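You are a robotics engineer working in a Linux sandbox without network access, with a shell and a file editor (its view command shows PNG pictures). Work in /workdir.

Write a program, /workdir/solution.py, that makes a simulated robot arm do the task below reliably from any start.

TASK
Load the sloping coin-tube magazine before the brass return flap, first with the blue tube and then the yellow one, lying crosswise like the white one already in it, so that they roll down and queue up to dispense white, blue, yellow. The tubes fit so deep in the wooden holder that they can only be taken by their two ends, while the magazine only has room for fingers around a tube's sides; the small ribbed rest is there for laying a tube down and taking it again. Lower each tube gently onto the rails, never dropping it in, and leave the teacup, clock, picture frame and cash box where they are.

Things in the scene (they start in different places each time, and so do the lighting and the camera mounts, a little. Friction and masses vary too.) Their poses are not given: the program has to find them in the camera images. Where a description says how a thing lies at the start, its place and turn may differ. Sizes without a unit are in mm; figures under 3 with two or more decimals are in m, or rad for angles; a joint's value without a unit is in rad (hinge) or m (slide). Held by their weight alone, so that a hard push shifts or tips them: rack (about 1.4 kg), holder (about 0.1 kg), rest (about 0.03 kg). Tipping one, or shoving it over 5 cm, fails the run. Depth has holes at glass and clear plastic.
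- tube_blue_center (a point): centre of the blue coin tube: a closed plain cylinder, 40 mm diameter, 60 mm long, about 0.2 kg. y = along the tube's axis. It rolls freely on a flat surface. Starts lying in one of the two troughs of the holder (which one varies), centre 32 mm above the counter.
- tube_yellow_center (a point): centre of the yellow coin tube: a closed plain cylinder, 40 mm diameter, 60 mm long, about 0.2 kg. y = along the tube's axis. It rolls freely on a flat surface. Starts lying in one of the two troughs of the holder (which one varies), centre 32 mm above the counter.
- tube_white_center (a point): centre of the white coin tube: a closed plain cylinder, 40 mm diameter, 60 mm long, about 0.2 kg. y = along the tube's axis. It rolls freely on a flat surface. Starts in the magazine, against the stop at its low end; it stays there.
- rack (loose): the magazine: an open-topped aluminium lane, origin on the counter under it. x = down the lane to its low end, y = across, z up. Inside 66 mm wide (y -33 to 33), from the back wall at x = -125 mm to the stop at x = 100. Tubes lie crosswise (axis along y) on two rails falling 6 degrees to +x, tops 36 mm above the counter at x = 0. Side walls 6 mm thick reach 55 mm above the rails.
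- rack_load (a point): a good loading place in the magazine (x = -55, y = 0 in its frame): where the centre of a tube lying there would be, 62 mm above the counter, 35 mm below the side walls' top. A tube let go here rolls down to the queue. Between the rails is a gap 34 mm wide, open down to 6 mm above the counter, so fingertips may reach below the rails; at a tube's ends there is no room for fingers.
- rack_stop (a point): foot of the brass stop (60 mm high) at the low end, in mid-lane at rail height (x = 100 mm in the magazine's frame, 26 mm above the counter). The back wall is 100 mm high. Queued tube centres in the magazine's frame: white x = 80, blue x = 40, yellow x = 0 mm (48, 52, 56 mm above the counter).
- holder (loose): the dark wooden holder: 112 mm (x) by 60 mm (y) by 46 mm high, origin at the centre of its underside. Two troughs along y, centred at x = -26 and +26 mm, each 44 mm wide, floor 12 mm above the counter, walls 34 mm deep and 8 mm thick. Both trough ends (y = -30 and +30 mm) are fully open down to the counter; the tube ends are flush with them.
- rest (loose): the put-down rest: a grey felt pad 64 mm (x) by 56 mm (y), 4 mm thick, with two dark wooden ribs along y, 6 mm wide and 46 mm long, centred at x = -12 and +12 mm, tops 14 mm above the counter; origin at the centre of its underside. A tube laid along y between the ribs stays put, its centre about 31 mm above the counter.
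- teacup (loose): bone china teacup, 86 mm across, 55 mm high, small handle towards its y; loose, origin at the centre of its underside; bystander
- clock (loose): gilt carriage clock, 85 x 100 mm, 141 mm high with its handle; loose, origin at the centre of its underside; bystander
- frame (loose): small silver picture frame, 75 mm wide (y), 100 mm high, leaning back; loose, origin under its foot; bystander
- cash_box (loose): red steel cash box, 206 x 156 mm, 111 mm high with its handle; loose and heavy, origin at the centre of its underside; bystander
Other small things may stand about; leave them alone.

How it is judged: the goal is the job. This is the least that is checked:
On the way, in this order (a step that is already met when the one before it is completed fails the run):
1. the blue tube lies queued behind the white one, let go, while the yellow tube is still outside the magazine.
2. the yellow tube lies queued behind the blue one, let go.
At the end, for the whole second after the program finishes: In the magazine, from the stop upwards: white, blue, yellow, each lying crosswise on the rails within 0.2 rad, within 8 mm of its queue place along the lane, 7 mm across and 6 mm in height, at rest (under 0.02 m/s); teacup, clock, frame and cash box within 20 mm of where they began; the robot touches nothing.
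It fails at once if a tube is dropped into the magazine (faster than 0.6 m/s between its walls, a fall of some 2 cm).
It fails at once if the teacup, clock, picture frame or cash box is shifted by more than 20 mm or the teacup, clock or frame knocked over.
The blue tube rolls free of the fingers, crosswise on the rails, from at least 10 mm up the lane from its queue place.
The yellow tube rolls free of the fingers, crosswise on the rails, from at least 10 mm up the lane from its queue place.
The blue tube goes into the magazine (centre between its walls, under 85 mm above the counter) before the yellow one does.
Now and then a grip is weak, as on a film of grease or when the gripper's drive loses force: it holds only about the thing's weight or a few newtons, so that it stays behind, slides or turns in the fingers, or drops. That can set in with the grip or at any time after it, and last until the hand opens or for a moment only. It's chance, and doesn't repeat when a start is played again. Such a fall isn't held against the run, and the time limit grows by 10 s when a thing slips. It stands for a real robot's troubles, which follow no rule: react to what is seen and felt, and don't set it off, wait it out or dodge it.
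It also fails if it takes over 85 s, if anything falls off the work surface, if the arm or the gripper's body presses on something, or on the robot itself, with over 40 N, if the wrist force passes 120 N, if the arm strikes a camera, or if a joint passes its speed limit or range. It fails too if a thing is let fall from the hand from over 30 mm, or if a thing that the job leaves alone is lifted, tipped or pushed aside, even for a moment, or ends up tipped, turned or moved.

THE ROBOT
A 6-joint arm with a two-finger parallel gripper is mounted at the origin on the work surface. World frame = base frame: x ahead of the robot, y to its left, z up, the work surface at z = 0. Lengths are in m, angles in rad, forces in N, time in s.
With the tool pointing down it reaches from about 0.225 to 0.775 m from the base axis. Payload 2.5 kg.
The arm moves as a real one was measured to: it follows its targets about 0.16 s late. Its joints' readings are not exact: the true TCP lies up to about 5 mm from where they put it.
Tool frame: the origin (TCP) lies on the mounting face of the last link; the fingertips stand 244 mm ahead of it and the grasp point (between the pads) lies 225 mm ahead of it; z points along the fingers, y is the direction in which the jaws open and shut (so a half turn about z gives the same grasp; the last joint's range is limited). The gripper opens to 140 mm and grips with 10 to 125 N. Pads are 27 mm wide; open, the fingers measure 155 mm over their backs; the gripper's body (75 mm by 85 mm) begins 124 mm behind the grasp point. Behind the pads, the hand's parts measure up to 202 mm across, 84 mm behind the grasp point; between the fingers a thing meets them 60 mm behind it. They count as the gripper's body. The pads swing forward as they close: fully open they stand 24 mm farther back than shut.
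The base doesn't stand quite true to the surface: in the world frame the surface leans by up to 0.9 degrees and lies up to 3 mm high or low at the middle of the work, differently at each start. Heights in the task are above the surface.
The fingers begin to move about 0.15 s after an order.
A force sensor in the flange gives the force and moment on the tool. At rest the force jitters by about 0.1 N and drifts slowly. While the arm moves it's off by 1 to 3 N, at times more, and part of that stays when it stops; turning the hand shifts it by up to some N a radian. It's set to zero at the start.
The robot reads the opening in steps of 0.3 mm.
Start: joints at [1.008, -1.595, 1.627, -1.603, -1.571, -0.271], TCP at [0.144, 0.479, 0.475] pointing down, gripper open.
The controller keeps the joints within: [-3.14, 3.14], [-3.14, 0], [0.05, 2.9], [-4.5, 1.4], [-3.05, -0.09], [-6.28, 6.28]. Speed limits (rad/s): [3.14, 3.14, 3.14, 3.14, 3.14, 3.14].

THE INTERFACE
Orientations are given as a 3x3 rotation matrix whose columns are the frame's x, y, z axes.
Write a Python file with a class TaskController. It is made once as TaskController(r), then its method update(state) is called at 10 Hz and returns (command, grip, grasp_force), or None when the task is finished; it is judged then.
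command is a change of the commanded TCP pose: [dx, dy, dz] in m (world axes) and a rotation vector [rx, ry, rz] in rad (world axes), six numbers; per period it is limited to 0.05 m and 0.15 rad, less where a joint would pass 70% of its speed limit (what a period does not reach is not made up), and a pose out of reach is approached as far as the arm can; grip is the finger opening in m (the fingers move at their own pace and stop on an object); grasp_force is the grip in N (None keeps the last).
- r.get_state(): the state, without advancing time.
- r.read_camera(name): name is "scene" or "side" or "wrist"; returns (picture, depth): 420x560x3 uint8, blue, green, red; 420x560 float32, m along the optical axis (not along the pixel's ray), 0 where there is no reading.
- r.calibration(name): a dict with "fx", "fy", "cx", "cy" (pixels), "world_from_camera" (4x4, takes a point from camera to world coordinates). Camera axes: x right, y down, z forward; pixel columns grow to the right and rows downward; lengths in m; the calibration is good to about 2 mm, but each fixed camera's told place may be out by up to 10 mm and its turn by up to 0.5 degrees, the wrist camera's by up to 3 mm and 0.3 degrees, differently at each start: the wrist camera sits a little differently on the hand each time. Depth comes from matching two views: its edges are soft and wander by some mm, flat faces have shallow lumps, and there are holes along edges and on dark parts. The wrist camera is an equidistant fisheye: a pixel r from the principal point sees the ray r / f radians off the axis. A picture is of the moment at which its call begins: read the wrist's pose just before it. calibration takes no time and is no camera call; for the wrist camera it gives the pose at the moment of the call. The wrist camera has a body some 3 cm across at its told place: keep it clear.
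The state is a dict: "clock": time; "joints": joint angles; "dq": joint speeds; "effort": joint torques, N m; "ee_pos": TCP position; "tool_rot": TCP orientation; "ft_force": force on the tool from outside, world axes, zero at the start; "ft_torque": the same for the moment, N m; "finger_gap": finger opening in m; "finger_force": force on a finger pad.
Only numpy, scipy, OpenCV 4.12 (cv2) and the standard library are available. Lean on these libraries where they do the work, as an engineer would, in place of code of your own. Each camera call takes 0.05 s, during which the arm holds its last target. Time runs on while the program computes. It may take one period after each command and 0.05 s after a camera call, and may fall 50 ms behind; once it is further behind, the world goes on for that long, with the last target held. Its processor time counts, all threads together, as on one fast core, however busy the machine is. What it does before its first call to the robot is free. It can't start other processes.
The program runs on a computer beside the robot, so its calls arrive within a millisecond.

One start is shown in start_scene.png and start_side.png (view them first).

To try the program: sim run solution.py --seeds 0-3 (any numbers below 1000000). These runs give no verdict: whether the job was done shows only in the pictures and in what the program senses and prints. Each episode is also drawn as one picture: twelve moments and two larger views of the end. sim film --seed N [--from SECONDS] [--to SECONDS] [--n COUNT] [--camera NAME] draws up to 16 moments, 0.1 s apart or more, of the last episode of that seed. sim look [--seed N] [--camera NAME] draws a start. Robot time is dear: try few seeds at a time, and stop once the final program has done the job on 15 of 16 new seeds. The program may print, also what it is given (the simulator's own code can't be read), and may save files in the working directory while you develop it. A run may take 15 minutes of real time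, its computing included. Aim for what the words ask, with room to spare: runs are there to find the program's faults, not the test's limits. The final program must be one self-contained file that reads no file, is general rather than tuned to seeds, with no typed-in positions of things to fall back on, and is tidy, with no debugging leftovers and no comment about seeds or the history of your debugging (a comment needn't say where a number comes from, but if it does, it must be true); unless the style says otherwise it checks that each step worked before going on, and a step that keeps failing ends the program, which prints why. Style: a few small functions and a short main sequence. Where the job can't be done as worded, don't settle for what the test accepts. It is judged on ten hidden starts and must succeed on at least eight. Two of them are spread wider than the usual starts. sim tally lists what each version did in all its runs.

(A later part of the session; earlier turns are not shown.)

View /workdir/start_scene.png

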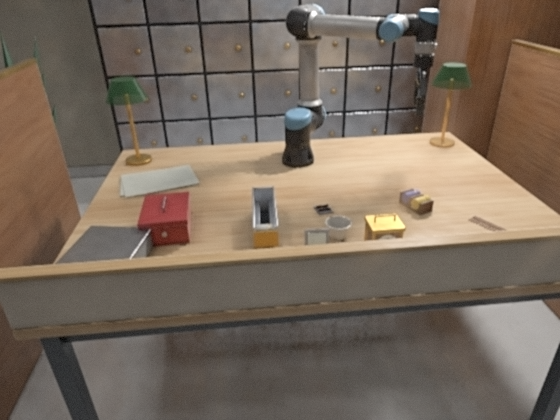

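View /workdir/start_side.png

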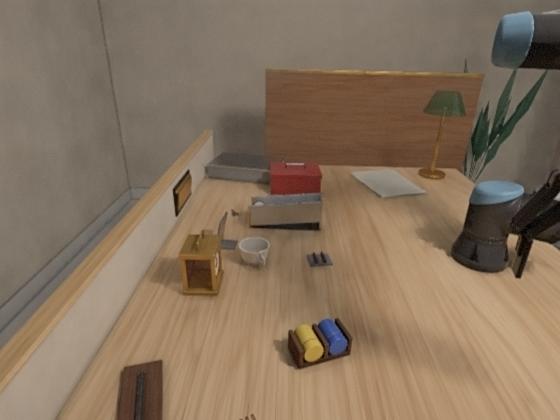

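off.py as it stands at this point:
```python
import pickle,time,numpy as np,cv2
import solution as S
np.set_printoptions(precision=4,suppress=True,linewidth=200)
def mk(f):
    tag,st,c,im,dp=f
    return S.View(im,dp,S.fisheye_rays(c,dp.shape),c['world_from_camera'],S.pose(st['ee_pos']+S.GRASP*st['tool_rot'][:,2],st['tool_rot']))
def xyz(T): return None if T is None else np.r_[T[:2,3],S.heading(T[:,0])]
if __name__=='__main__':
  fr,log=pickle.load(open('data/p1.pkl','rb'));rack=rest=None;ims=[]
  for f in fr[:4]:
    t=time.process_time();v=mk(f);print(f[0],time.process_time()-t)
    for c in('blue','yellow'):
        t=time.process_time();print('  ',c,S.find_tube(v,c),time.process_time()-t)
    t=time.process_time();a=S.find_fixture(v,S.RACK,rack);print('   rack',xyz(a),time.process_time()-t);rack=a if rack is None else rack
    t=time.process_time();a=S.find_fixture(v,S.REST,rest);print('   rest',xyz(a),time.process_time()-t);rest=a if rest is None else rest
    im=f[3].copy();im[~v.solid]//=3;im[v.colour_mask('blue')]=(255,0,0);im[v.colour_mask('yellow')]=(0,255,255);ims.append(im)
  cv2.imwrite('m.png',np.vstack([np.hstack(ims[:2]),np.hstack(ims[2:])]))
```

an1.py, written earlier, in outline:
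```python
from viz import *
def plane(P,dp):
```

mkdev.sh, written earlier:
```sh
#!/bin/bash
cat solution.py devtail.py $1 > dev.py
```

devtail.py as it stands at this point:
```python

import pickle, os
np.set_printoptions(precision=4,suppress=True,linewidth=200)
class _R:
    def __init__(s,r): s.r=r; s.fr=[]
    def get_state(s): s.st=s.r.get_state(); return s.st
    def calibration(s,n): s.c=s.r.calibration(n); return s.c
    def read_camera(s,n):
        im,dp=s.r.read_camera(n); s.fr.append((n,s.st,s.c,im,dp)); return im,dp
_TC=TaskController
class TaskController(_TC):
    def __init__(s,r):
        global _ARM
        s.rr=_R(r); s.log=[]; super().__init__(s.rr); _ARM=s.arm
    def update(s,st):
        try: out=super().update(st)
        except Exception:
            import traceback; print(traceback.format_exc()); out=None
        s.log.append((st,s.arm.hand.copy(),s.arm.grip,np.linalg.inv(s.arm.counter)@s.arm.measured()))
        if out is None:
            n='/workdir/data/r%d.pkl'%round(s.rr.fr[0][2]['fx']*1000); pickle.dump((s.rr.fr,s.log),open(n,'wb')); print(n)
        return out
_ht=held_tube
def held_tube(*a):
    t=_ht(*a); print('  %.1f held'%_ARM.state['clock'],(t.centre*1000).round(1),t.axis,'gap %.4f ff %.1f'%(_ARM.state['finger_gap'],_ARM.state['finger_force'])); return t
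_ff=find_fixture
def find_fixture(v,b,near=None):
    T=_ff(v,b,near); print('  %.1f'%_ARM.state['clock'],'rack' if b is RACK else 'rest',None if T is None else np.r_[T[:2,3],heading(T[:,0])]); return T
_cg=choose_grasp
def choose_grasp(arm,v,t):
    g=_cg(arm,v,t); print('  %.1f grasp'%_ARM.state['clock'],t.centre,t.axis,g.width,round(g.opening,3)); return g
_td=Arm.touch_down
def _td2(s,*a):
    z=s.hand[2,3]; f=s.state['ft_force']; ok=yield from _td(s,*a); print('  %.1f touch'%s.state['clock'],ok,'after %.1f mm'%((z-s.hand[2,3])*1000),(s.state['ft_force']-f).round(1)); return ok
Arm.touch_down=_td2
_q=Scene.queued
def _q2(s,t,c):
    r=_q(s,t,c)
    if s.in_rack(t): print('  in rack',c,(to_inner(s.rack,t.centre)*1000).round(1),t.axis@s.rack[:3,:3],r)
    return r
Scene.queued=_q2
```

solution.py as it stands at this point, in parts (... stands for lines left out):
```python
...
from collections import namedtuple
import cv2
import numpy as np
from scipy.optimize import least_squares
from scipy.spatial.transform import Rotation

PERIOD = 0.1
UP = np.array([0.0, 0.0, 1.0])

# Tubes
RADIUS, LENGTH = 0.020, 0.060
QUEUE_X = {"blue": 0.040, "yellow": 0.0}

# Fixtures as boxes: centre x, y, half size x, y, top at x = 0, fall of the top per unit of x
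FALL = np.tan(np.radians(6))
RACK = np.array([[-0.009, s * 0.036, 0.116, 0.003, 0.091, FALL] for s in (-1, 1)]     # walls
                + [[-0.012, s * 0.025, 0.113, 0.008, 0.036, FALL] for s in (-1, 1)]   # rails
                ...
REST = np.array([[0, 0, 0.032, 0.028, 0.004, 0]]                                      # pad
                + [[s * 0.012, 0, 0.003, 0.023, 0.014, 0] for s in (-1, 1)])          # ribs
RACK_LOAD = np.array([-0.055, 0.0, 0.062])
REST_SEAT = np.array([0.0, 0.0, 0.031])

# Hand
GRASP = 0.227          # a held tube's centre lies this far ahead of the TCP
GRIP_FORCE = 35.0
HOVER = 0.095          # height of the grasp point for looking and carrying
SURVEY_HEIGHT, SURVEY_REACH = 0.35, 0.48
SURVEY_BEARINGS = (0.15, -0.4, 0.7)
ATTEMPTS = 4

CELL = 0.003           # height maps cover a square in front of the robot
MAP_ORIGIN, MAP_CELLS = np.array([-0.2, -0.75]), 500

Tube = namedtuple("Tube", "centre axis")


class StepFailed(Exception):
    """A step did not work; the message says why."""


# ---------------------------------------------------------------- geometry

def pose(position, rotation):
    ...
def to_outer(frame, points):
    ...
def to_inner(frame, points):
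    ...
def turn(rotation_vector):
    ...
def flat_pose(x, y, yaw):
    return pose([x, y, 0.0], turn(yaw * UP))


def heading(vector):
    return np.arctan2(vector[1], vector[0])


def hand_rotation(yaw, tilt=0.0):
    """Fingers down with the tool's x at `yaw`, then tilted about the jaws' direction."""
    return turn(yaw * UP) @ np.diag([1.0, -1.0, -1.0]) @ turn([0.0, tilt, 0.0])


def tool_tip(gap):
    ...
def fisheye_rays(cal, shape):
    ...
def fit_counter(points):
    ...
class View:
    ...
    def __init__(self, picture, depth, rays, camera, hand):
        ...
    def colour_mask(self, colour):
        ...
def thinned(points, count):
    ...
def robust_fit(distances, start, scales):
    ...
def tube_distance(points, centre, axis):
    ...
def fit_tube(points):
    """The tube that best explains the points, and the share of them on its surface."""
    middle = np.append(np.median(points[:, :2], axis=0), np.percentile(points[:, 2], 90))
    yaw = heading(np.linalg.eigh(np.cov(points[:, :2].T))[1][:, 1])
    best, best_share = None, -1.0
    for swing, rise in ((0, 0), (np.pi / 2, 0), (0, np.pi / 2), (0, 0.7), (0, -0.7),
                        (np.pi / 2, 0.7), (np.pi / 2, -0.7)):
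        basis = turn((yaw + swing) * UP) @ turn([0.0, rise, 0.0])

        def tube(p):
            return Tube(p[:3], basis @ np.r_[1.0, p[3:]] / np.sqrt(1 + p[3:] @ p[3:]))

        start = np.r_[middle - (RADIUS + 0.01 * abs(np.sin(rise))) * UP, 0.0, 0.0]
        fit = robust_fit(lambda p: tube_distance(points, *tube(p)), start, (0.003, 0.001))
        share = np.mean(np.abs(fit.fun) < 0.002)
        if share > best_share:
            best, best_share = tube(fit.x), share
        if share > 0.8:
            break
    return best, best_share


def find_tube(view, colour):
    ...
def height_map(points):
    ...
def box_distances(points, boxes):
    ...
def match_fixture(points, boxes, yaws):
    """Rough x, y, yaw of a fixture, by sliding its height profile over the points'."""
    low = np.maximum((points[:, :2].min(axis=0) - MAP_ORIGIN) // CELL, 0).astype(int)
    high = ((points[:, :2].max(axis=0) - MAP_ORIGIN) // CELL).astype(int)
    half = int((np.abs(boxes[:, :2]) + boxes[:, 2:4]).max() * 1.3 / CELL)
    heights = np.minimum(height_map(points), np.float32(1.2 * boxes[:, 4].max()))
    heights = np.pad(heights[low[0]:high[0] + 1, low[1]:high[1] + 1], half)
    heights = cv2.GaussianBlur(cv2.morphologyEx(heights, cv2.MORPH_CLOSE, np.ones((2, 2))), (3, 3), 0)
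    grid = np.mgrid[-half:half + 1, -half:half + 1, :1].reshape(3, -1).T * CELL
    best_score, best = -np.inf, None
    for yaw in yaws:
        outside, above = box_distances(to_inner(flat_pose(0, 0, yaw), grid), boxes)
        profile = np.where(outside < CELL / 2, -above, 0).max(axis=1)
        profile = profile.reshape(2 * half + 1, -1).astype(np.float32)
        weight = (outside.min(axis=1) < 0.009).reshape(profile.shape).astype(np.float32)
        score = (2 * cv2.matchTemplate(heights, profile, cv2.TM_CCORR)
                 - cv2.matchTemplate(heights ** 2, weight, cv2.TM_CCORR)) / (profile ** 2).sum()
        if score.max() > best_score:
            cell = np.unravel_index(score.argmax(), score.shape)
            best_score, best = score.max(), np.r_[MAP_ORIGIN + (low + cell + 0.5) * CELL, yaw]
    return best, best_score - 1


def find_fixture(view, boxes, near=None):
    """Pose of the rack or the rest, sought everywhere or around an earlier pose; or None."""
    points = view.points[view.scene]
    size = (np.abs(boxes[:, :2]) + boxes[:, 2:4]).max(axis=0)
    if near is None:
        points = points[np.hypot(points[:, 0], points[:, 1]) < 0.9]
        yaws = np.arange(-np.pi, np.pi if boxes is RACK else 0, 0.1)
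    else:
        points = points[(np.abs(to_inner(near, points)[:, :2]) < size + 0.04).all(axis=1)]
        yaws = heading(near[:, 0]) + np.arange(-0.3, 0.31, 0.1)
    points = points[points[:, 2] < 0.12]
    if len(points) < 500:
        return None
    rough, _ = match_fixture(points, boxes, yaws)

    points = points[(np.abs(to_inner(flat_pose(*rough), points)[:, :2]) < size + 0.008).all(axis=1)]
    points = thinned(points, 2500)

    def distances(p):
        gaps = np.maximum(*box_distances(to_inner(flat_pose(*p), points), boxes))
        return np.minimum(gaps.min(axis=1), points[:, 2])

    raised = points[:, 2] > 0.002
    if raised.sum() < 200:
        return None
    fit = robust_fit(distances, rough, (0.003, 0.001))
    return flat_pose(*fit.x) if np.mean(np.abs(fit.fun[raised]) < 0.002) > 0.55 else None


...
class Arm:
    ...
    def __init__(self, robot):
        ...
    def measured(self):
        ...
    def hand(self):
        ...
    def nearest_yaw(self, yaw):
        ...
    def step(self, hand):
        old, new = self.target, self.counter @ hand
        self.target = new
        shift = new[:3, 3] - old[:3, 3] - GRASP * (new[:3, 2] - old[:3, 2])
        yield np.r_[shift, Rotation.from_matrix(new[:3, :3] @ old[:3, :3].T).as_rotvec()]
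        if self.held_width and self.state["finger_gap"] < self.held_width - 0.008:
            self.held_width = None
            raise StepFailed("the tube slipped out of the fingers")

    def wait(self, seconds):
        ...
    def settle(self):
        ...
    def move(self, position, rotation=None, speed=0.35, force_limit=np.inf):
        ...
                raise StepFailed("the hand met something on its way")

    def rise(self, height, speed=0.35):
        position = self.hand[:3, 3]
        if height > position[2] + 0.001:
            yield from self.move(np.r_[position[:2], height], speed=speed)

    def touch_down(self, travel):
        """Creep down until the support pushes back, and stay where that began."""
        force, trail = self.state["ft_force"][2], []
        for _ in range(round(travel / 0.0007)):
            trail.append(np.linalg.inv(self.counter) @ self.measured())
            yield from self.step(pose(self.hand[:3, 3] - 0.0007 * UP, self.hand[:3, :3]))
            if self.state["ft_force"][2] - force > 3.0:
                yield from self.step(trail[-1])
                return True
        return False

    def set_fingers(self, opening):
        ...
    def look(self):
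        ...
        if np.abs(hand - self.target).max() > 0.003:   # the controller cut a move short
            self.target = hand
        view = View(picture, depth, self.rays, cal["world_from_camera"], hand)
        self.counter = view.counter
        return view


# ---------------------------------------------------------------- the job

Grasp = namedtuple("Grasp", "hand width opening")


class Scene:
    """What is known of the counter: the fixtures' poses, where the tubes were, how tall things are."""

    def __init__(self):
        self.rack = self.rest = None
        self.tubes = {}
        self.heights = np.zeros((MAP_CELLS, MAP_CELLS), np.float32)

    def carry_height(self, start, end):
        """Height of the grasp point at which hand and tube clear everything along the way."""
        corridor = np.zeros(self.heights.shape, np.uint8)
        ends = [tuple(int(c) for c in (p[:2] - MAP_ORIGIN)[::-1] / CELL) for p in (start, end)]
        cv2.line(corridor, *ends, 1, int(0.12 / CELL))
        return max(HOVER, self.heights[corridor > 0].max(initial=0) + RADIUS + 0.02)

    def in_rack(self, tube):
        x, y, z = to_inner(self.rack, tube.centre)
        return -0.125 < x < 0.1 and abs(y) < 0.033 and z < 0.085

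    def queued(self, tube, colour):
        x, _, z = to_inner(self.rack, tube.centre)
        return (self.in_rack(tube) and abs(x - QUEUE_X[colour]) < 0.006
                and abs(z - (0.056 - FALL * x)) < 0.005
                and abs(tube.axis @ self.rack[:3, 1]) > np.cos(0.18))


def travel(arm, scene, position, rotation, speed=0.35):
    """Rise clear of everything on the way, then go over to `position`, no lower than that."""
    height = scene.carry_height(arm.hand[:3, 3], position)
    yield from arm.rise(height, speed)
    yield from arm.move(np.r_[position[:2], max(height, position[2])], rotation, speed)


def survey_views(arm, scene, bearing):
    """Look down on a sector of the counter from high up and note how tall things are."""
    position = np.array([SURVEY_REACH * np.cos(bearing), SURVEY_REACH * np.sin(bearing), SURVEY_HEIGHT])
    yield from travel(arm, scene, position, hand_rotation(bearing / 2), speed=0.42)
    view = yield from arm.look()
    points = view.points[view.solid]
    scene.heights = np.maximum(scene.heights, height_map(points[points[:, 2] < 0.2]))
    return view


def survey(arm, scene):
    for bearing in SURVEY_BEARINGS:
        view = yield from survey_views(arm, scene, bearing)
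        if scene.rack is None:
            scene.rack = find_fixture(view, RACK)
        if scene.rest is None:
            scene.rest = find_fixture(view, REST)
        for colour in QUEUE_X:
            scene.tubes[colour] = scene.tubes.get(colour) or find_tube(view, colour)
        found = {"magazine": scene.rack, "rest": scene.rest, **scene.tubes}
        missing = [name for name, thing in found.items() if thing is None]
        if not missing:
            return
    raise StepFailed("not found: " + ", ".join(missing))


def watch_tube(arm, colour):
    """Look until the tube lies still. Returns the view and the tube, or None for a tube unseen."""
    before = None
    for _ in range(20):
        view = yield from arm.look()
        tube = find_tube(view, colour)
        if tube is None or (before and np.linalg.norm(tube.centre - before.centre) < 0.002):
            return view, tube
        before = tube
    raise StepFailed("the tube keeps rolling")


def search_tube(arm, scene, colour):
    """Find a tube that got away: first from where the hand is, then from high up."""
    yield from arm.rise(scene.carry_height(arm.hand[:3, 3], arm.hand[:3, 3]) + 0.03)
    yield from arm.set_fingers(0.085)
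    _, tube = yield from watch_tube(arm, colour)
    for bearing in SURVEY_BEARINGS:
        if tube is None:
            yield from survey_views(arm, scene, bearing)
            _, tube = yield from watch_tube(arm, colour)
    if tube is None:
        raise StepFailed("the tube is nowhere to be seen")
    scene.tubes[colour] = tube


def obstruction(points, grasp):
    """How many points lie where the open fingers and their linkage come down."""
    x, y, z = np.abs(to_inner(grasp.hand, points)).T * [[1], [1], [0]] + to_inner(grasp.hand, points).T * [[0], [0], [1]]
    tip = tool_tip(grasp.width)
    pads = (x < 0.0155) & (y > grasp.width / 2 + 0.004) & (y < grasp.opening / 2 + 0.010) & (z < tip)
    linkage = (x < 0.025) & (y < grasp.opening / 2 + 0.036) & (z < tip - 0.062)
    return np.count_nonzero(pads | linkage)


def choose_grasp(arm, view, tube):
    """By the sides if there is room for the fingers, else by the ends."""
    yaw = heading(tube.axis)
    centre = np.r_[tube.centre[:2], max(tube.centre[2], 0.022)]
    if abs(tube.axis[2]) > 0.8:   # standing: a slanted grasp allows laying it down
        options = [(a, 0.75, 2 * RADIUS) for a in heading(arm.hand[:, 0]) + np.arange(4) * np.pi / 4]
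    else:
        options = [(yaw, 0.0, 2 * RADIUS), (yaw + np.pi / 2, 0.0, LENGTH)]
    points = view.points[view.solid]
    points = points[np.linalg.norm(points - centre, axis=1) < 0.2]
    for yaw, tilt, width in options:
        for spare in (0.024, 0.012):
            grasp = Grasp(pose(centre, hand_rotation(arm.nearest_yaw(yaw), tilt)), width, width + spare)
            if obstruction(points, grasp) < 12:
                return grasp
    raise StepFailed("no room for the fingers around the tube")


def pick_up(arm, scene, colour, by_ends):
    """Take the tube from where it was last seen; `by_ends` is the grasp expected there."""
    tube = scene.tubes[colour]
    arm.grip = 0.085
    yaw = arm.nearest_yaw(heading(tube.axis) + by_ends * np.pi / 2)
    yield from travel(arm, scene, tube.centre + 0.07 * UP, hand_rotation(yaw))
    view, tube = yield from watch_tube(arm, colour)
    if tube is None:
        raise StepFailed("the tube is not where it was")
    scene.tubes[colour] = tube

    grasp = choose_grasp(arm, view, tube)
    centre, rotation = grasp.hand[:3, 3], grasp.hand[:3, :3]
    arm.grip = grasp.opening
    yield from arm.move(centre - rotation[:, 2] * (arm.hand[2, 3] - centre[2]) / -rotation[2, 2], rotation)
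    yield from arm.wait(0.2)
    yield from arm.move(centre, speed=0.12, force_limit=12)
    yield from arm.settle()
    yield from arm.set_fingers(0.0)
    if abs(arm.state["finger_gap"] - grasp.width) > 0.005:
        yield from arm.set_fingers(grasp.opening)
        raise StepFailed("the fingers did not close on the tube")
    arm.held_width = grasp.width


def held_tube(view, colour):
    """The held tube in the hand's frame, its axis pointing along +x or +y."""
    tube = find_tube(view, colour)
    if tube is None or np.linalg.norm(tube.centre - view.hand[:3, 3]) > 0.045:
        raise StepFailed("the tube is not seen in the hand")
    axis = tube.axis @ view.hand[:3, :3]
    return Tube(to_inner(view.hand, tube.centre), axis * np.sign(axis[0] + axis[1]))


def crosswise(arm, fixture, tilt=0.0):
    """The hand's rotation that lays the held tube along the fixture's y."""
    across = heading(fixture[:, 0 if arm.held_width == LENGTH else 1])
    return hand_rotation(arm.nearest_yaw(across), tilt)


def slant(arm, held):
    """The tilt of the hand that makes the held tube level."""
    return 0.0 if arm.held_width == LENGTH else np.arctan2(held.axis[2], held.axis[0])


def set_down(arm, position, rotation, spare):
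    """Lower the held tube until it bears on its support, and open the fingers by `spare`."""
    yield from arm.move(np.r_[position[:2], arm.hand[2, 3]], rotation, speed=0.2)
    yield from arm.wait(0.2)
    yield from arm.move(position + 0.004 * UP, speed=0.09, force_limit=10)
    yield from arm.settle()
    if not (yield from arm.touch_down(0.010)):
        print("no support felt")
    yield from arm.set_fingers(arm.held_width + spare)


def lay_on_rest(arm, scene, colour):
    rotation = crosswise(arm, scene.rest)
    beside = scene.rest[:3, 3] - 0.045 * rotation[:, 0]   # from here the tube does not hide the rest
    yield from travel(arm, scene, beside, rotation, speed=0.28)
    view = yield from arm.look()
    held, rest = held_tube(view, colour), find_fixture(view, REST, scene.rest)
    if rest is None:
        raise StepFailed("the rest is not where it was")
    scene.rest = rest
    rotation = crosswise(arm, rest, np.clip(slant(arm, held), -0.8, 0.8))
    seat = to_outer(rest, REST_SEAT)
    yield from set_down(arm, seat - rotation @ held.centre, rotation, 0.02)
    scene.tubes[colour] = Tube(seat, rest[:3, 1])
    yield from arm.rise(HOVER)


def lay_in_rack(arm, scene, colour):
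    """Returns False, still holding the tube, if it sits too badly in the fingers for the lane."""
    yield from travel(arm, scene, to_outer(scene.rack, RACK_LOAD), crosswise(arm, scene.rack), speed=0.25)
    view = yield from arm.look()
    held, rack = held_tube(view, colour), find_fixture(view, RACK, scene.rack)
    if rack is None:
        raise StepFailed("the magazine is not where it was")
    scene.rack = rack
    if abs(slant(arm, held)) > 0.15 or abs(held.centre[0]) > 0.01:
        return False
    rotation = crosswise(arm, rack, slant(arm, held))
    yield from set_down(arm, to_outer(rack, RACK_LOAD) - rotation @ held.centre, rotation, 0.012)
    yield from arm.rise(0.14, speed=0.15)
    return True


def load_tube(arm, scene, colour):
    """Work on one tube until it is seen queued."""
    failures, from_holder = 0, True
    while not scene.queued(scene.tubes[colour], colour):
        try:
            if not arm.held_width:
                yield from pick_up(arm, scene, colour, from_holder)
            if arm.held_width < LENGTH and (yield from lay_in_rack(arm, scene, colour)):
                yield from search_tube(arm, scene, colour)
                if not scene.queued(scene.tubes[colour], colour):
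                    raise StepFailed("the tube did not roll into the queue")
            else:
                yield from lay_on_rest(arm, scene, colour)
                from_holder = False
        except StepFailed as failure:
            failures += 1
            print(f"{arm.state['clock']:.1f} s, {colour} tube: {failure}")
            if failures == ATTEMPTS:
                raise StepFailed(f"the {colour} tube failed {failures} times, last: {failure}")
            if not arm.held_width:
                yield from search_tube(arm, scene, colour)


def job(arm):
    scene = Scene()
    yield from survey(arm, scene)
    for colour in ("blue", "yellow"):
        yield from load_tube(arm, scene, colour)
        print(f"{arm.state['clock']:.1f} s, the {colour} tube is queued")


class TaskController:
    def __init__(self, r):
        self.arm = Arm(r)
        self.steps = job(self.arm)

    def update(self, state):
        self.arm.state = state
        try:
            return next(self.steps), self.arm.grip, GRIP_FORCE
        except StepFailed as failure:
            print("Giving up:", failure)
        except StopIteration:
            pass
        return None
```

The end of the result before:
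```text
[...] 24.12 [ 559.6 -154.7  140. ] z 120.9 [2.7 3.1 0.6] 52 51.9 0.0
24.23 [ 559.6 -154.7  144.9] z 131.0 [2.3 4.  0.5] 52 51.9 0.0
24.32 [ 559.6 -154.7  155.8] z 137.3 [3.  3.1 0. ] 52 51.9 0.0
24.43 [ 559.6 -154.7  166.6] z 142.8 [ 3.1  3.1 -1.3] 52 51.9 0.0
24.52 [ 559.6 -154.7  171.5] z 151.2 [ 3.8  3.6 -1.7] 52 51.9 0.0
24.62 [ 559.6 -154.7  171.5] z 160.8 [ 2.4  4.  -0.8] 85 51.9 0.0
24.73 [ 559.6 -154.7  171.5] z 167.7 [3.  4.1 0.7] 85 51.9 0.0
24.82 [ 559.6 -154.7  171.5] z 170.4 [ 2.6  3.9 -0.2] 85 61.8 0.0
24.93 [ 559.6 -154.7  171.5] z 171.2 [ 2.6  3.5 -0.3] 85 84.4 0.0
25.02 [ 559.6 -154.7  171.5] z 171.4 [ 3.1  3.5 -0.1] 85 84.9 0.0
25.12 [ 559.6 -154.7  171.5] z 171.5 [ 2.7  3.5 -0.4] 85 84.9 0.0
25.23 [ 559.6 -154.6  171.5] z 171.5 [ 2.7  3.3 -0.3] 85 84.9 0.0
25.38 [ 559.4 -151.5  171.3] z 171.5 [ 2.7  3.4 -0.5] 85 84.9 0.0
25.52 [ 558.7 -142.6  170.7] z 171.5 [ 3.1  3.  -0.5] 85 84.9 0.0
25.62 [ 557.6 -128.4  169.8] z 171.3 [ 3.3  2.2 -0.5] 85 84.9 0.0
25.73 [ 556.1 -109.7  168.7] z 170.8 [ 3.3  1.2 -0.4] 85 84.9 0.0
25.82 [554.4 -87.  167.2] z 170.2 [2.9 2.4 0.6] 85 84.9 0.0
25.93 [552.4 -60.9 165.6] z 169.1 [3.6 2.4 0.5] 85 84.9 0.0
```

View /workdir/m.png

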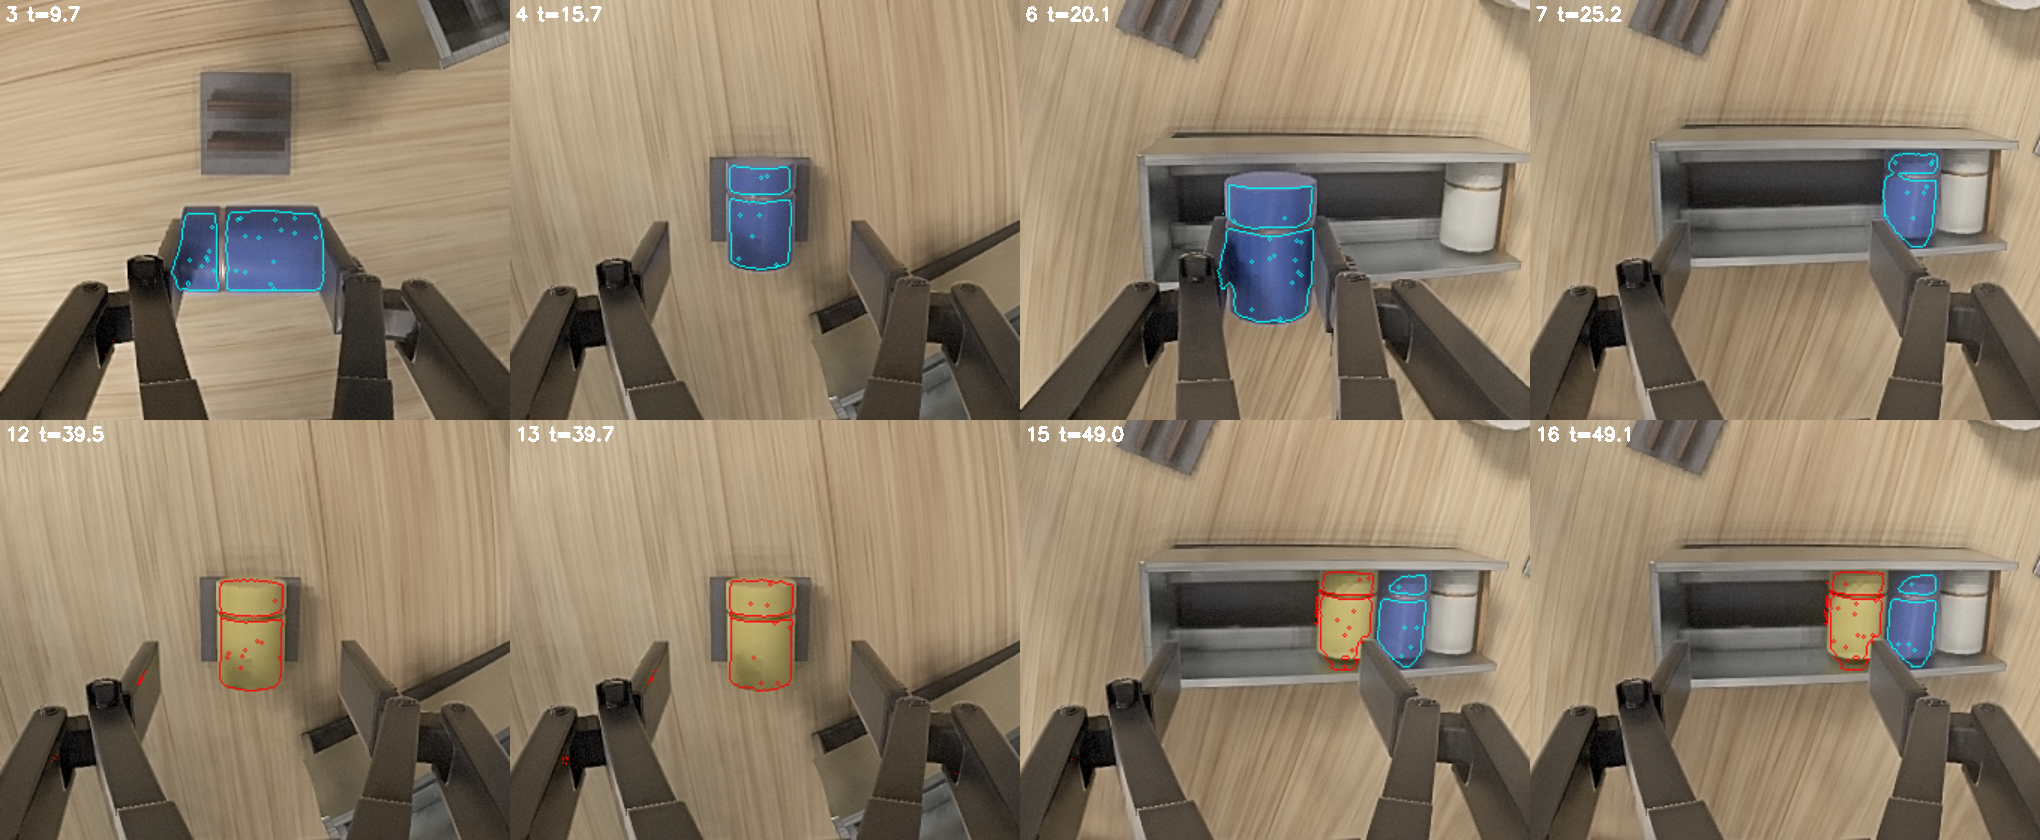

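```bash
cd /workdir; cat > an3.py <<'E'
import sys
from off import *
from an1 import scat
out=[]
for fn in sys.argv[1:]:
  fr,log=pickle.load(open(fn,'rb'))
  for f in fr:
    if not .03<f[1]['finger_gap']<.045: continue
    v=mk(f)
    for c in('blue','yellow'):
        t=S.find_tube(v,c)
        if t is None or np.linalg.norm(t.centre-v.hand[:3,3])>.04: continue
        ax=t.axis*np.sign(t.axis@v.hand[:3,0]);p=v.points[v.seen]-t.centre;col=f[3][v.seen];a=p@ax;rad=np.linalg.norm(p-np.outer(a,ax),axis=1)
        m=(abs(a)<.045)&(abs(p@v.hand[:3,1])<.008)&(abs(p[:,2])<.035)
        out.append(scat(a[m],p[m,2],col[m],(-40,40),(-30,30),10))
        e=(rad<.015)&(abs(a-.03)<.006);print(fn,c,e.sum(),np.percentile(a[e],[25,50,75])*1000)
cv2.imwrite('m.png',np.hstack(out[:2]))
E
python3 an3.py data/r325192.pkl
```

View /workdir/m.png

```text
data/r325192.pkl blue 325 [30.243  30.405  30.5422]
data/r325192.pkl yellow 328 [29.6856 29.9455 30.1333]
```

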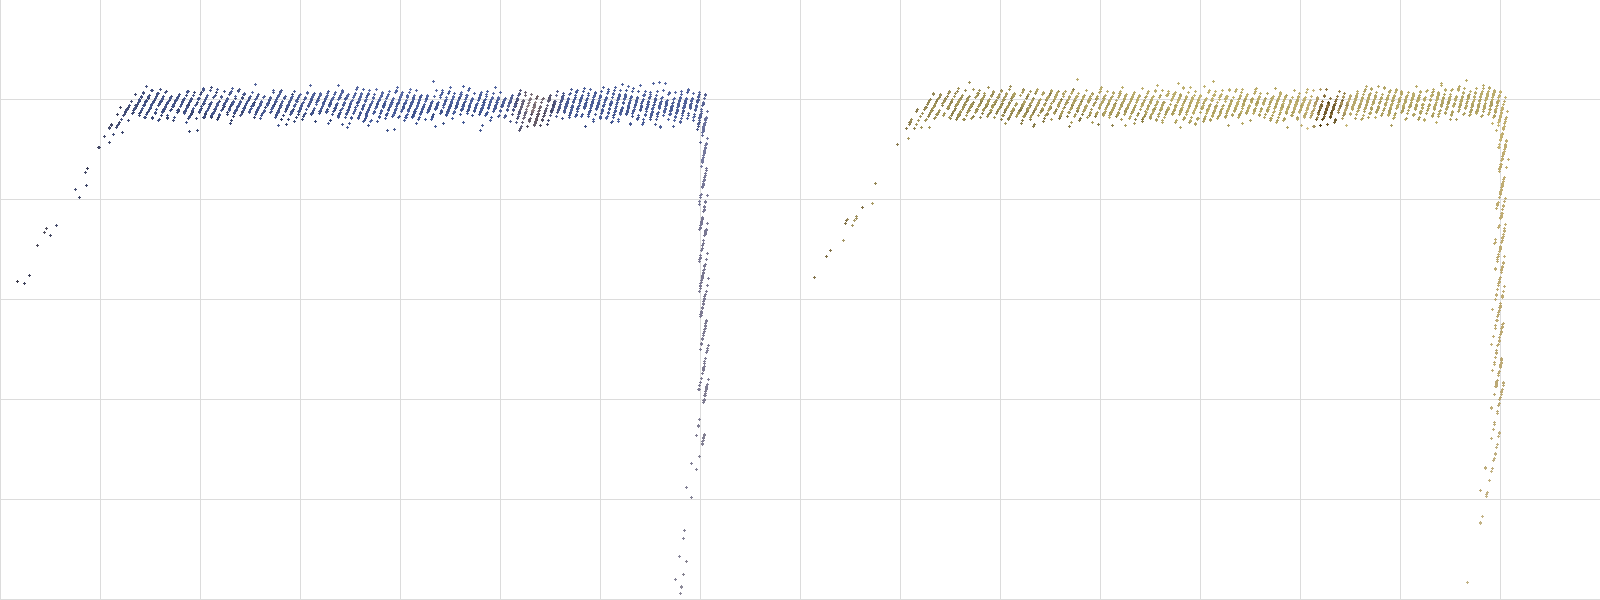

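```bash
cd /workdir; python3 - <<'E'
s=open('solution.py').read()
def rep(a,b):
    global s
    assert s.count(a)==1,a
    s=s.replace(a,b)
rep("    return best, best_score - 1\n","    return best\n")
rep("rough, _ = match_fixture","rough = match_fixture")
rep(")) / (profile ** 2).sum()\n",") - (profile ** 2).sum())\n")
rep("GRIP_FORCE = 35.0","GRIP_FORCE = 30.0")
rep('''def hand_rotation(yaw, tilt=0.0):''','''def hand_rotation(yaw, tilt=0.0):''')
rep('''self.state["finger_gap"] < self.held_width - 0.008:''','''self.state["finger_gap"] < RADIUS:''')
rep('''        force, trail = self.state["ft_force"][2], []
        for _ in range(round(travel / 0.0007)):
            trail.append(np.linalg.inv(self.counter) @ self.measured())
            yield from self.step(pose(self.hand[:3, 3] - 0.0007 * UP, self.hand[:3, :3]))
            if self.state["ft_force"][2] - force > 3.0:
                yield from self.step(trail[-1])
                return True
''','''        force = self.state["ft_force"][2]
        for _ in range(round(travel / CREEP)):
            before = np.linalg.inv(self.counter) @ self.measured()
            yield from self.step(pose(self.hand[:3, 3] - CREEP * UP, self.hand[:3, :3]))
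            if self.state["ft_force"][2] - force > 3.0:
                yield from self.step(before)
                return True
''')
rep('''"""Creep down until the support pushes back, and stay where that began."""''','''"""Creep down until a support pushes back and stay where that began; False if none does."""''')
rep("HOVER = 0.095 ","CREEP = 0.0007         # descent per period while feeling for a support\nHOVER = 0.095 ")
s=s[:s.index("# ---------------------------------------------------------------- the job")]+'''# ---------------------------------------------------------------- the job

class Scene:
    """What is known of the counter: the fixtures' poses, where the tubes are, how tall things are."""

    def __init__(self):
        self.rack = self.rest = None
        self.tubes, self.troughs = {}, {}
        self.heights = np.zeros((MAP_CELLS, MAP_CELLS), np.float32)

    def carry_height(self, start, end):
        """Height of the grasp point at which hand and tube clear everything along the way."""
        corridor = np.zeros(self.heights.shape, np.uint8)
        ends = [tuple(int(c) for c in (p[:2] - MAP_ORIGIN)[::-1] / CELL) for p in (start, end)]
        cv2.line(corridor, *ends, 1, int(0.12 / CELL))
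        return max(HOVER, self.heights[corridor > 0].max(initial=0) + RADIUS + 0.027)

    def in_holder(self, colour):
        return np.linalg.norm(self.tubes[colour].centre - self.troughs[colour]) < 0.015

    def queued(self, colour):
        tube = self.tubes[colour]
        x, y, z = to_inner(self.rack, tube.centre)
        return (abs(x - QUEUE_X[colour]) < 0.006 and abs(y) < 0.02
                and abs(z - (0.056 - FALL * x)) < 0.005
                and abs(tube.axis @ self.rack[:3, 1]) > np.cos(0.18))


def travel(arm, scene, position, rotation, speed=0.35):
    """Rise clear of everything on the way, then go over to `position`, no lower than that."""
    height = scene.carry_height(arm.hand[:3, 3], position)
    yield from arm.rise(height, speed)
    yield from arm.move(np.r_[position[:2], max(height, position[2])], rotation, speed)


def overlook(arm, scene, bearing):
    """Look down on a sector of the counter from high up and note how tall things are."""
    position = np.r_[SURVEY_REACH * np.cos(bearing), SURVEY_REACH * np.sin(bearing), SURVEY_HEIGHT]
    yield from travel(arm, scene, position, hand_rotation(bearing / 2), speed=0.42)
    view = yield from arm.look()
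    points = view.points[view.solid]
    scene.heights = np.maximum(scene.heights, height_map(points[points[:, 2] < 0.2]))
    return view


def survey(arm, scene):
    """Find the magazine, the rest and both tubes."""
    for bearing in SURVEY_BEARINGS:
        view = yield from overlook(arm, scene, bearing)
        if scene.rack is None:
            scene.rack = find_fixture(view, RACK)
        if scene.rest is None:
            scene.rest = find_fixture(view, REST)
        for colour in QUEUE_X:
            scene.tubes[colour] = scene.tubes.get(colour) or find_tube(view, colour)
        found = {"magazine": scene.rack, "rest": scene.rest, **scene.tubes}
        missing = [name for name, thing in found.items() if thing is None]
        if not missing:
            scene.troughs = {colour: tube.centre for colour, tube in scene.tubes.items()}
            return
    raise StepFailed("not found: " + ", ".join(missing))


def watch_tube(arm, colour):
    """Look until the tube lies still. Returns the view and the tube (None if it is not seen)."""
    before = None
    for _ in range(20):
        view = yield from arm.look()
        tube = find_tube(view, colour)
        if tube is None or (before and np.linalg.norm(tube.centre - before.centre) < 0.002):
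            return view, tube
        before = tube
    raise StepFailed("the tube keeps rolling")


def locate_tube(arm, scene, colour):
    """With an empty hand, find where the tube has got to: from here, or else from high up."""
    yield from arm.rise(scene.carry_height(arm.hand[:3, 3], arm.hand[:3, 3]) + 0.02)
    arm.grip = LOOK_OPENING
    _, tube = yield from watch_tube(arm, colour)
    for bearing in SURVEY_BEARINGS:
        if tube is None:
            yield from overlook(arm, scene, bearing)
            _, tube = yield from watch_tube(arm, colour)
    if tube is None:
        raise StepFailed("the tube is nowhere to be seen")
    scene.tubes[colour] = tube


def obstruction(points, grasp):
    """How many points lie where the open fingers and their linkage come down."""
    x, y, z = to_inner(grasp.hand, points).T
    x, y, tip = np.abs(x), np.abs(y), tool_tip(grasp.width)
    pads = (x < 0.0155) & (y > grasp.width / 2 + 0.004) & (y < grasp.opening / 2 + 0.010) & (z < tip)
    linkage = (x < 0.025) & (y < grasp.opening / 2 + 0.036) & (z < tip - 0.062)
    return np.count_nonzero(pads | linkage)


def choose_grasp(arm, view, tube):
    """By the sides if there is room for the fingers, else by the ends."""
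    if abs(tube.axis[2]) > 0.8:
        raise StepFailed("the tube stands on its end")
    centre = np.r_[tube.centre[:2], max(tube.centre[2], 0.022)]   # keeps the tips off the counter
    points = view.points[view.solid]
    points = points[np.linalg.norm(points - centre, axis=1) < 0.2]
    for width, swing in ((DIAMETER, 0.0), (LENGTH, np.pi / 2)):
        hand = pose(centre, hand_rotation(arm.nearest_yaw(heading(tube.axis) + swing)))
        for spare in (0.024, 0.012):
            grasp = Grasp(hand, width, width + spare)
            if obstruction(points, grasp) < 12:
                return grasp
    raise StepFailed("no room for the fingers around the tube")


def pick_up(arm, scene, colour):
    """Take the tube from where it was last seen."""
    tube = scene.tubes[colour]
    arm.grip = LOOK_OPENING
    yaw = arm.nearest_yaw(heading(tube.axis) + (np.pi / 2 if scene.in_holder(colour) else 0.0))
    yield from travel(arm, scene, tube.centre + 0.07 * UP, hand_rotation(yaw))
    view, tube = yield from watch_tube(arm, colour)
    if tube is None:
        raise StepFailed("the tube is not where it was")
    scene.tubes[colour] = tube

    grasp = choose_grasp(arm, view, tube)
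    arm.grip = grasp.opening
    yield from arm.line_up(grasp.hand[:3, 3], grasp.hand[:3, :3])
    yield from arm.move(grasp.hand[:3, 3], speed=0.12, force_limit=12)
    yield from arm.settle()
    yield from arm.set_fingers(0.0)
    if abs(arm.state["finger_gap"] - grasp.width) > 0.005:
        yield from arm.set_fingers(grasp.opening)
        raise StepFailed("the fingers did not close on the tube")
    arm.held_width = grasp.width


def held_tube(view, colour):
    """The held tube in the hand's frame, its axis pointing along +x or +y."""
    tube = find_tube(view, colour)
    if tube is None or np.linalg.norm(tube.centre - view.hand[:3, 3]) > 0.045:
        raise StepFailed("the tube is not seen in the hand")
    centre, axis = to_inner(view.hand, tube.centre), tube.axis @ view.hand[:3, :3]
    axis = axis * np.sign(axis[0] + axis[1])
    if axis[0] > 0.9:   # the end facing the camera tells best where the tube is lengthwise
        offsets = to_inner(view.hand, view.points[view.seen]) - (centre + axis * LENGTH / 2)
        along = offsets[np.linalg.norm(offsets, axis=1) < 0.015] @ axis
        if len(along) > 50:
            centre = centre + np.median(along) * axis
    return Tube(centre, axis)


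def slant(arm, held):
    """The tilt of the hand that makes the held tube level."""
    return 0.0 if arm.held_width == LENGTH else np.arctan2(held.axis[2], held.axis[0])


def crosswise(arm, fixture, tilt=0.0):
    """The hand's rotation that lays the held tube along the fixture's y."""
    yaw = heading(fixture[:, 0 if arm.held_width == LENGTH else 1])
    return hand_rotation(arm.nearest_yaw(yaw), tilt)


def set_down(arm, colour, held, seat, rotation, spare):
    """Lower the held tube until it bears on its seat, then open the fingers by `spare`."""
    position = seat - rotation @ held.centre
    yield from arm.line_up(position, rotation)
    yield from arm.move(position + 0.004 * UP, speed=0.09, force_limit=10)
    yield from arm.settle()
    if not (yield from arm.touch_down(0.009)):   # in a weak grip the tube gives way unfelt
        tube = find_tube((yield from arm.look()), colour)
        if tube is None or abs(tube.centre[2] - seat[2]) > 0.003:
            raise StepFailed("the tube found no support")
    yield from arm.set_fingers(arm.held_width + spare)


def lay_on_rest(arm, scene, colour):
    rotation = crosswise(arm, scene.rest)
    beside = scene.rest[:3, 3] - 0.045 * rotation[:, 0]   # from here the tube does not hide the rest
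    yield from travel(arm, scene, beside, rotation, speed=0.28)
    view = yield from arm.look()
    held, rest = held_tube(view, colour), find_fixture(view, REST, scene.rest)
    if rest is None:
        raise StepFailed("the rest is not where it was")
    scene.rest, seat = rest, to_outer(rest, REST_SEAT)
    rotation = crosswise(arm, rest, np.clip(slant(arm, held), -0.5, 0.5))
    yield from set_down(arm, colour, held, seat, rotation, 0.02)
    scene.tubes[colour] = Tube(seat, rest[:3, 1])
    yield from arm.rise(HOVER)


def lay_in_rack(arm, scene, colour):
    yield from travel(arm, scene, to_outer(scene.rack, RACK_LOAD), crosswise(arm, scene.rack), speed=0.25)
    view = yield from arm.look()
    held, rack = held_tube(view, colour), find_fixture(view, RACK, scene.rack)
    if rack is None:
        raise StepFailed("the magazine is not where it was")
    scene.rack = rack
    if abs(slant(arm, held)) > 0.15 or abs(held.centre[0]) > 0.01:
        raise StepFailed("the tube sits askew in the fingers")
    rotation = crosswise(arm, rack, slant(arm, held))
    yield from set_down(arm, colour, held, to_outer(rack, RACK_LOAD), rotation, 0.012)
    yield from arm.rise(0.17, speed=0.17)


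def load_tube(arm, scene, colour):
    """One try at getting a tube into the queue. A tube still in hand is first gripped afresh."""
    regrip = bool(arm.held_width)
    if not regrip:
        yield from pick_up(arm, scene, colour)
    if regrip or arm.held_width == LENGTH:
        yield from lay_on_rest(arm, scene, colour)
        yield from pick_up(arm, scene, colour)
    if arm.held_width == LENGTH:
        raise StepFailed("no room to take the tube by its sides")
    yield from lay_in_rack(arm, scene, colour)
    yield from locate_tube(arm, scene, colour)
    if not scene.queued(colour):
        raise StepFailed("the tube did not roll into the queue")


def queue_tube(arm, scene, colour):
    """Keep trying until the tube is seen queued."""
    for attempt in range(ATTEMPTS):
        try:
            if attempt and not arm.held_width:
                yield from locate_tube(arm, scene, colour)
            if arm.held_width or not scene.queued(colour):
                yield from load_tube(arm, scene, colour)
            return
        except StepFailed as failure:
            print(f"{arm.state['clock']:.1f} s, {colour} tube: {failure}")
    raise StepFailed(f"the {colour} tube could not be loaded in {ATTEMPTS} tries")


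def job(arm):
    scene = Scene()
    yield from survey(arm, scene)
    for colour in ("blue", "yellow"):
        yield from queue_tube(arm, scene, colour)
        print(f"{arm.state['clock']:.1f} s, the {colour} tube is queued")


class TaskController:
    def __init__(self, r):
        self.arm = Arm(r)
        self.steps = job(self.arm)

    def update(self, state):
        self.arm.state = state
        try:
            return next(self.steps), self.arm.grip, GRIP_FORCE
        except StepFailed as failure:
            print("Giving up:", failure)
        except StopIteration:
            pass
        return None
'''
rep("RADIUS, LENGTH = 0.020, 0.060","RADIUS, DIAMETER, LENGTH = 0.020, 0.040, 0.060")
rep("GRIP_FORCE = 30.0\n","GRIP_FORCE = 30.0\nLOOK_OPENING = 0.085   # keeps the fingers out of the camera's way\n")
rep('Tube = namedtuple("Tube", "centre axis")\n','Tube = namedtuple("Tube", "centre axis")\nGrasp = namedtuple("Grasp", "hand width opening")\n')
rep('''    def touch_down(''','''    def line_up(self, position, rotation):
        """Go straight above `position`, keeping the height."""
        yield from self.move(np.r_[position[:2], self.hand[2, 3]], rotation, speed=0.2)
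        yield from self.wait(0.2)

    def touch_down(''')
open('solution.py','w').write(s)
d=open('devtail.py').read()
d=d[:d.index("_q=Scene.queued")]+'''_q=Scene.queued
def _q2(s,c):
    r=_q(s,c);t=s.tubes[c];p=to_inner(s.rack,t.centre)
    if abs(p[1])<.04: print('  in rack',c,(p*1000).round(1),t.axis@s.rack[:3,:3],r)
    return r
Scene.queued=_q2
'''
open('devtail.py','w').write(d)
E
./mkdev.sh; sim run dev.py --seeds 2-5
```

```text
seed 2: ran (71.13 s, 1.27 s of it while the program computed)
  peaks (forces smoothed over 0.04 s; joint_speed as a share of its limit): {'wrist_N': 11.71, 'joint_speed': 0.45}
  printed:
      2.3 rack [ 0.5334 -0.274  -0.2657]
      2.3 rest [ 0.476   0.1414 -2.8939]
      5.3 grasp [0.447  0.3713 0.0316] [-0.2938  0.9558 -0.0021] 0.06 0.084
      9.6 held [-0.3  3.3 -0. ] [-0.0147  0.9999 -0.0023] gap 0.0592 ff 30.5
      9.6 rest [ 0.4768  0.1406 -2.8943]
      12.4 touch True after 2.6 mm [-1.5  0.3  9.2]
      15.7 grasp [0.4831 0.1405 0.0315] [-0.2445  0.9696  0.0029] 0.04 0.064
    18.2 s, blue tube: the tube slipped out of the fingers
      19.7 grasp [0.4854 0.1414 0.0315] [-0.2507  0.9681 -0.0037] 0.04 0.064
      25.1 held [1.5 2.6 0. ] [ 1.     -0.0007  0.0025] gap 0.0385 ff 31.0
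      25.1 rack [ 0.5428 -0.2771 -0.2571]
      28.3 touch True after 4.0 mm [-0.5  1.6 12.9]
      in rack blue [40.4 -1.5 51.6] [-0.0073  1.     -0.0053] True
    30.2 s, the blue tube is queued
      33.4 grasp [0.3971 0.3562 0.0317] [-0.3112  0.9503  0.0058] 0.06 0.084
      38.3 held [ 0.8 23.7 -0.2] [-0.0232  0.9997 -0.007 ] gap 0.0592 ff 30.6
      38.3 rest [ 0.4815  0.1426 -2.8876]
      41.4 touch True after 2.6 mm [-4.4 -0.6 13.1]
      44.9 grasp [0.48   0.1738 0.0287] [-0.2242  0.9037 -0.3649] 0.04 0.064
      51.0 held [-2.5  2.5 -0.8] [0.9309 0.0052 0.3652] gap 0.0385 ff 31.7
      51.0 rack [ 0.543  -0.2769 -0.2569]
    51.0 s, yellow tube: the tube sits askew in the fingers
      53.5 held [-1.3  2.5 -0.4] [0.9304 0.0094 0.3664] gap 0.0385 ff 31.8
      53.5 rest [ 0.4903  0.1429 -2.9544]
      57.3 touch True after 3.3 mm [-3.6 -3.  11.5]
      59.3 grasp [0.4895 0.1401 0.0314] [-0.203   0.9791  0.0118] 0.04 0.064
      64.9 held [1.3 2.6 3.1] [ 0.9988 -0.024   0.0428] gap 0.0383 ff 31.2
      64.9 rack [ 0.543  -0.2769 -0.257 ]
      67.9 touch True after 4.0 mm [-0.3  0.7 10.3]
      in rack yellow [ 1.4 -0.4 55.8] [-0.0111  0.9999 -0.    ] True
    69.8 s, the yellow tube is queued
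    /workdir/data/r325192.pkl
seed 3: ran (46.63 s, 1.77 s of it while the program computed)
  peaks (forces smoothed over 0.04 s; joint_speed as a share of its limit): {'wrist_N': 7.8, 'joint_speed': 0.61}
  printed:
      2.3 rack None
      2.3 rest [ 0.5096 -0.0986 -2.9994]
      4.9 rack [ 0.5603 -0.2375  0.0435]
      8.1 grasp [0.4994 0.2453 0.0316] [0.2171 0.9762 0.0011] 0.06 0.084
      13.6 held [0.8 3.1 3.1] [0.0103 0.9999 0.0031] gap 0.0587 ff 39.1
      13.6 rest [ 0.513  -0.0983 -3.0256]
      16.4 touch True after 2.6 mm [-1.3  0.4  6.2]
      19.7 grasp [ 0.5155 -0.0974  0.0314] [-0.1212  0.9926 -0.0016] 0.04 0.064
      23.7 held [1.7 2.  0.3] [1.     0.0056 0.0002] gap 0.0383 ff 30.6
      23.7 rack [ 0.5711 -0.2367  0.0399]
      27.1 touch True after 4.7 mm [-0.9  1.  10.1]
      in rack blue [35.  -1.9 51.5] [-0.0068  1.      0.0037] True
    28.9 s, the blue tube is queued
    31.5 s, yellow tube: the tube is not where it was
    35.6 s, yellow tube: the tube is not where it was
    40.7 s, yellow tube: the tube is not where it was
    45.3 s, yellow tube: the tube is not where it was
    Giving up: the yellow tube could not be loaded in 4 tries
    /workdir/data/r325192.pkl
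seed 4: ran (8.33 s, 0.98 s of it while the program computed)
  peaks (forces smoothed over 0.04 s; joint_speed as a share of its limit): {'wrist_N': 1.08, 'joint_speed': 0.31}
  printed:
      2.3 rack [ 0.5972 -0.1699 -0.2588]
      2.3 rest [ 0.4805 -0.0174 -2.8227]
    Giving up: not found: yellow
    /workdir/data/r325192.pkl
seed 5: ran (54.18 s, 1.03 s of it while the program computed)
  peaks (forces smoothed over 0.04 s; joint_speed as a share of its limit): {'wrist_N': 12.33, 'joint_speed': 0.54}
  printed:
      2.3 rack [ 0.5586 -0.1209 -0.1426]
      2.3 rest [ 0.5026  0.0267 -0.1091]
      5.2 grasp [0.4177 0.355  0.0316] [-0.1014  0.9948 -0.0024] 0.06 0.084
    7.8 s, blue tube: the tube slipped out of the fingers
      9.6 grasp [0.4181 0.3519 0.0317] [-0.1033  0.9946 -0.0003] 0.06 0.084
      14.2 held [ 0.3  2.8 -0.3] [ 0.0053  1.     -0.0057] gap 0.0592 ff 30.4
      14.2 rest [ 0.5036  0.0275 -0.1254]
      17.1 touch True after 2.6 mm [-4.7  0.3 14.9]
      20.4 grasp [0.5058 0.03   0.0316] [0.1199 0.9928 0.0021] 0.04 0.064
      24.4 held [ 1.   2.7 -0.1] [ 0.9999  0.01   -0.0035] gap 0.0385 ff 31.0
      24.4 rack [ 0.5642 -0.1149 -0.1413]
      27.5 touch True after 3.4 mm [-0.5  0.7  8.1]
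      in rack blue [41.1 -2.  51.7] [0.0027 1.     0.0022] True
    29.4 s, the blue tube is queued
      32.1 grasp [0.3654 0.3489 0.0319] [-0.1266  0.9919  0.0121] 0.06 0.084
      37.5 held [ 2.1  7.8 -0.3] [-0.0024  1.     -0.0031] gap 0.0592 ff 30.3
      37.5 rest [ 0.5059  0.0268 -0.1168]
      40.5 touch True after 2.5 mm [-1.2 -0.1 11.3]
      43.7 grasp [0.5085 0.0342 0.0316] [0.1168 0.9931 0.0044] 0.04 0.064
      47.8 held [ 0.6  2.7 -0.2] [ 0.9999  0.0086 -0.0079] gap 0.0385 ff 30.9
      47.8 rack [ 0.5701 -0.1159 -0.1409]
      50.9 touch True after 4.0 mm [-0.6  0.7  8.3]
      in rack yellow [-4.5 -1.4 55.8] [-0.003   1.      0.0071] True
    52.8 s, the yellow tube is queued
    /workdir/data/r325192.pkl
seed 2 drawn, picture: /workdir/pics/film_7_2.png
seed 3 drawn, picture: /workdir/pics/film_7_3.png
seed 4 drawn, picture: /workdir/pics/film_7_4.png
seed 5 drawn, picture: /workdir/pics/film_7_5.png
4 run
```

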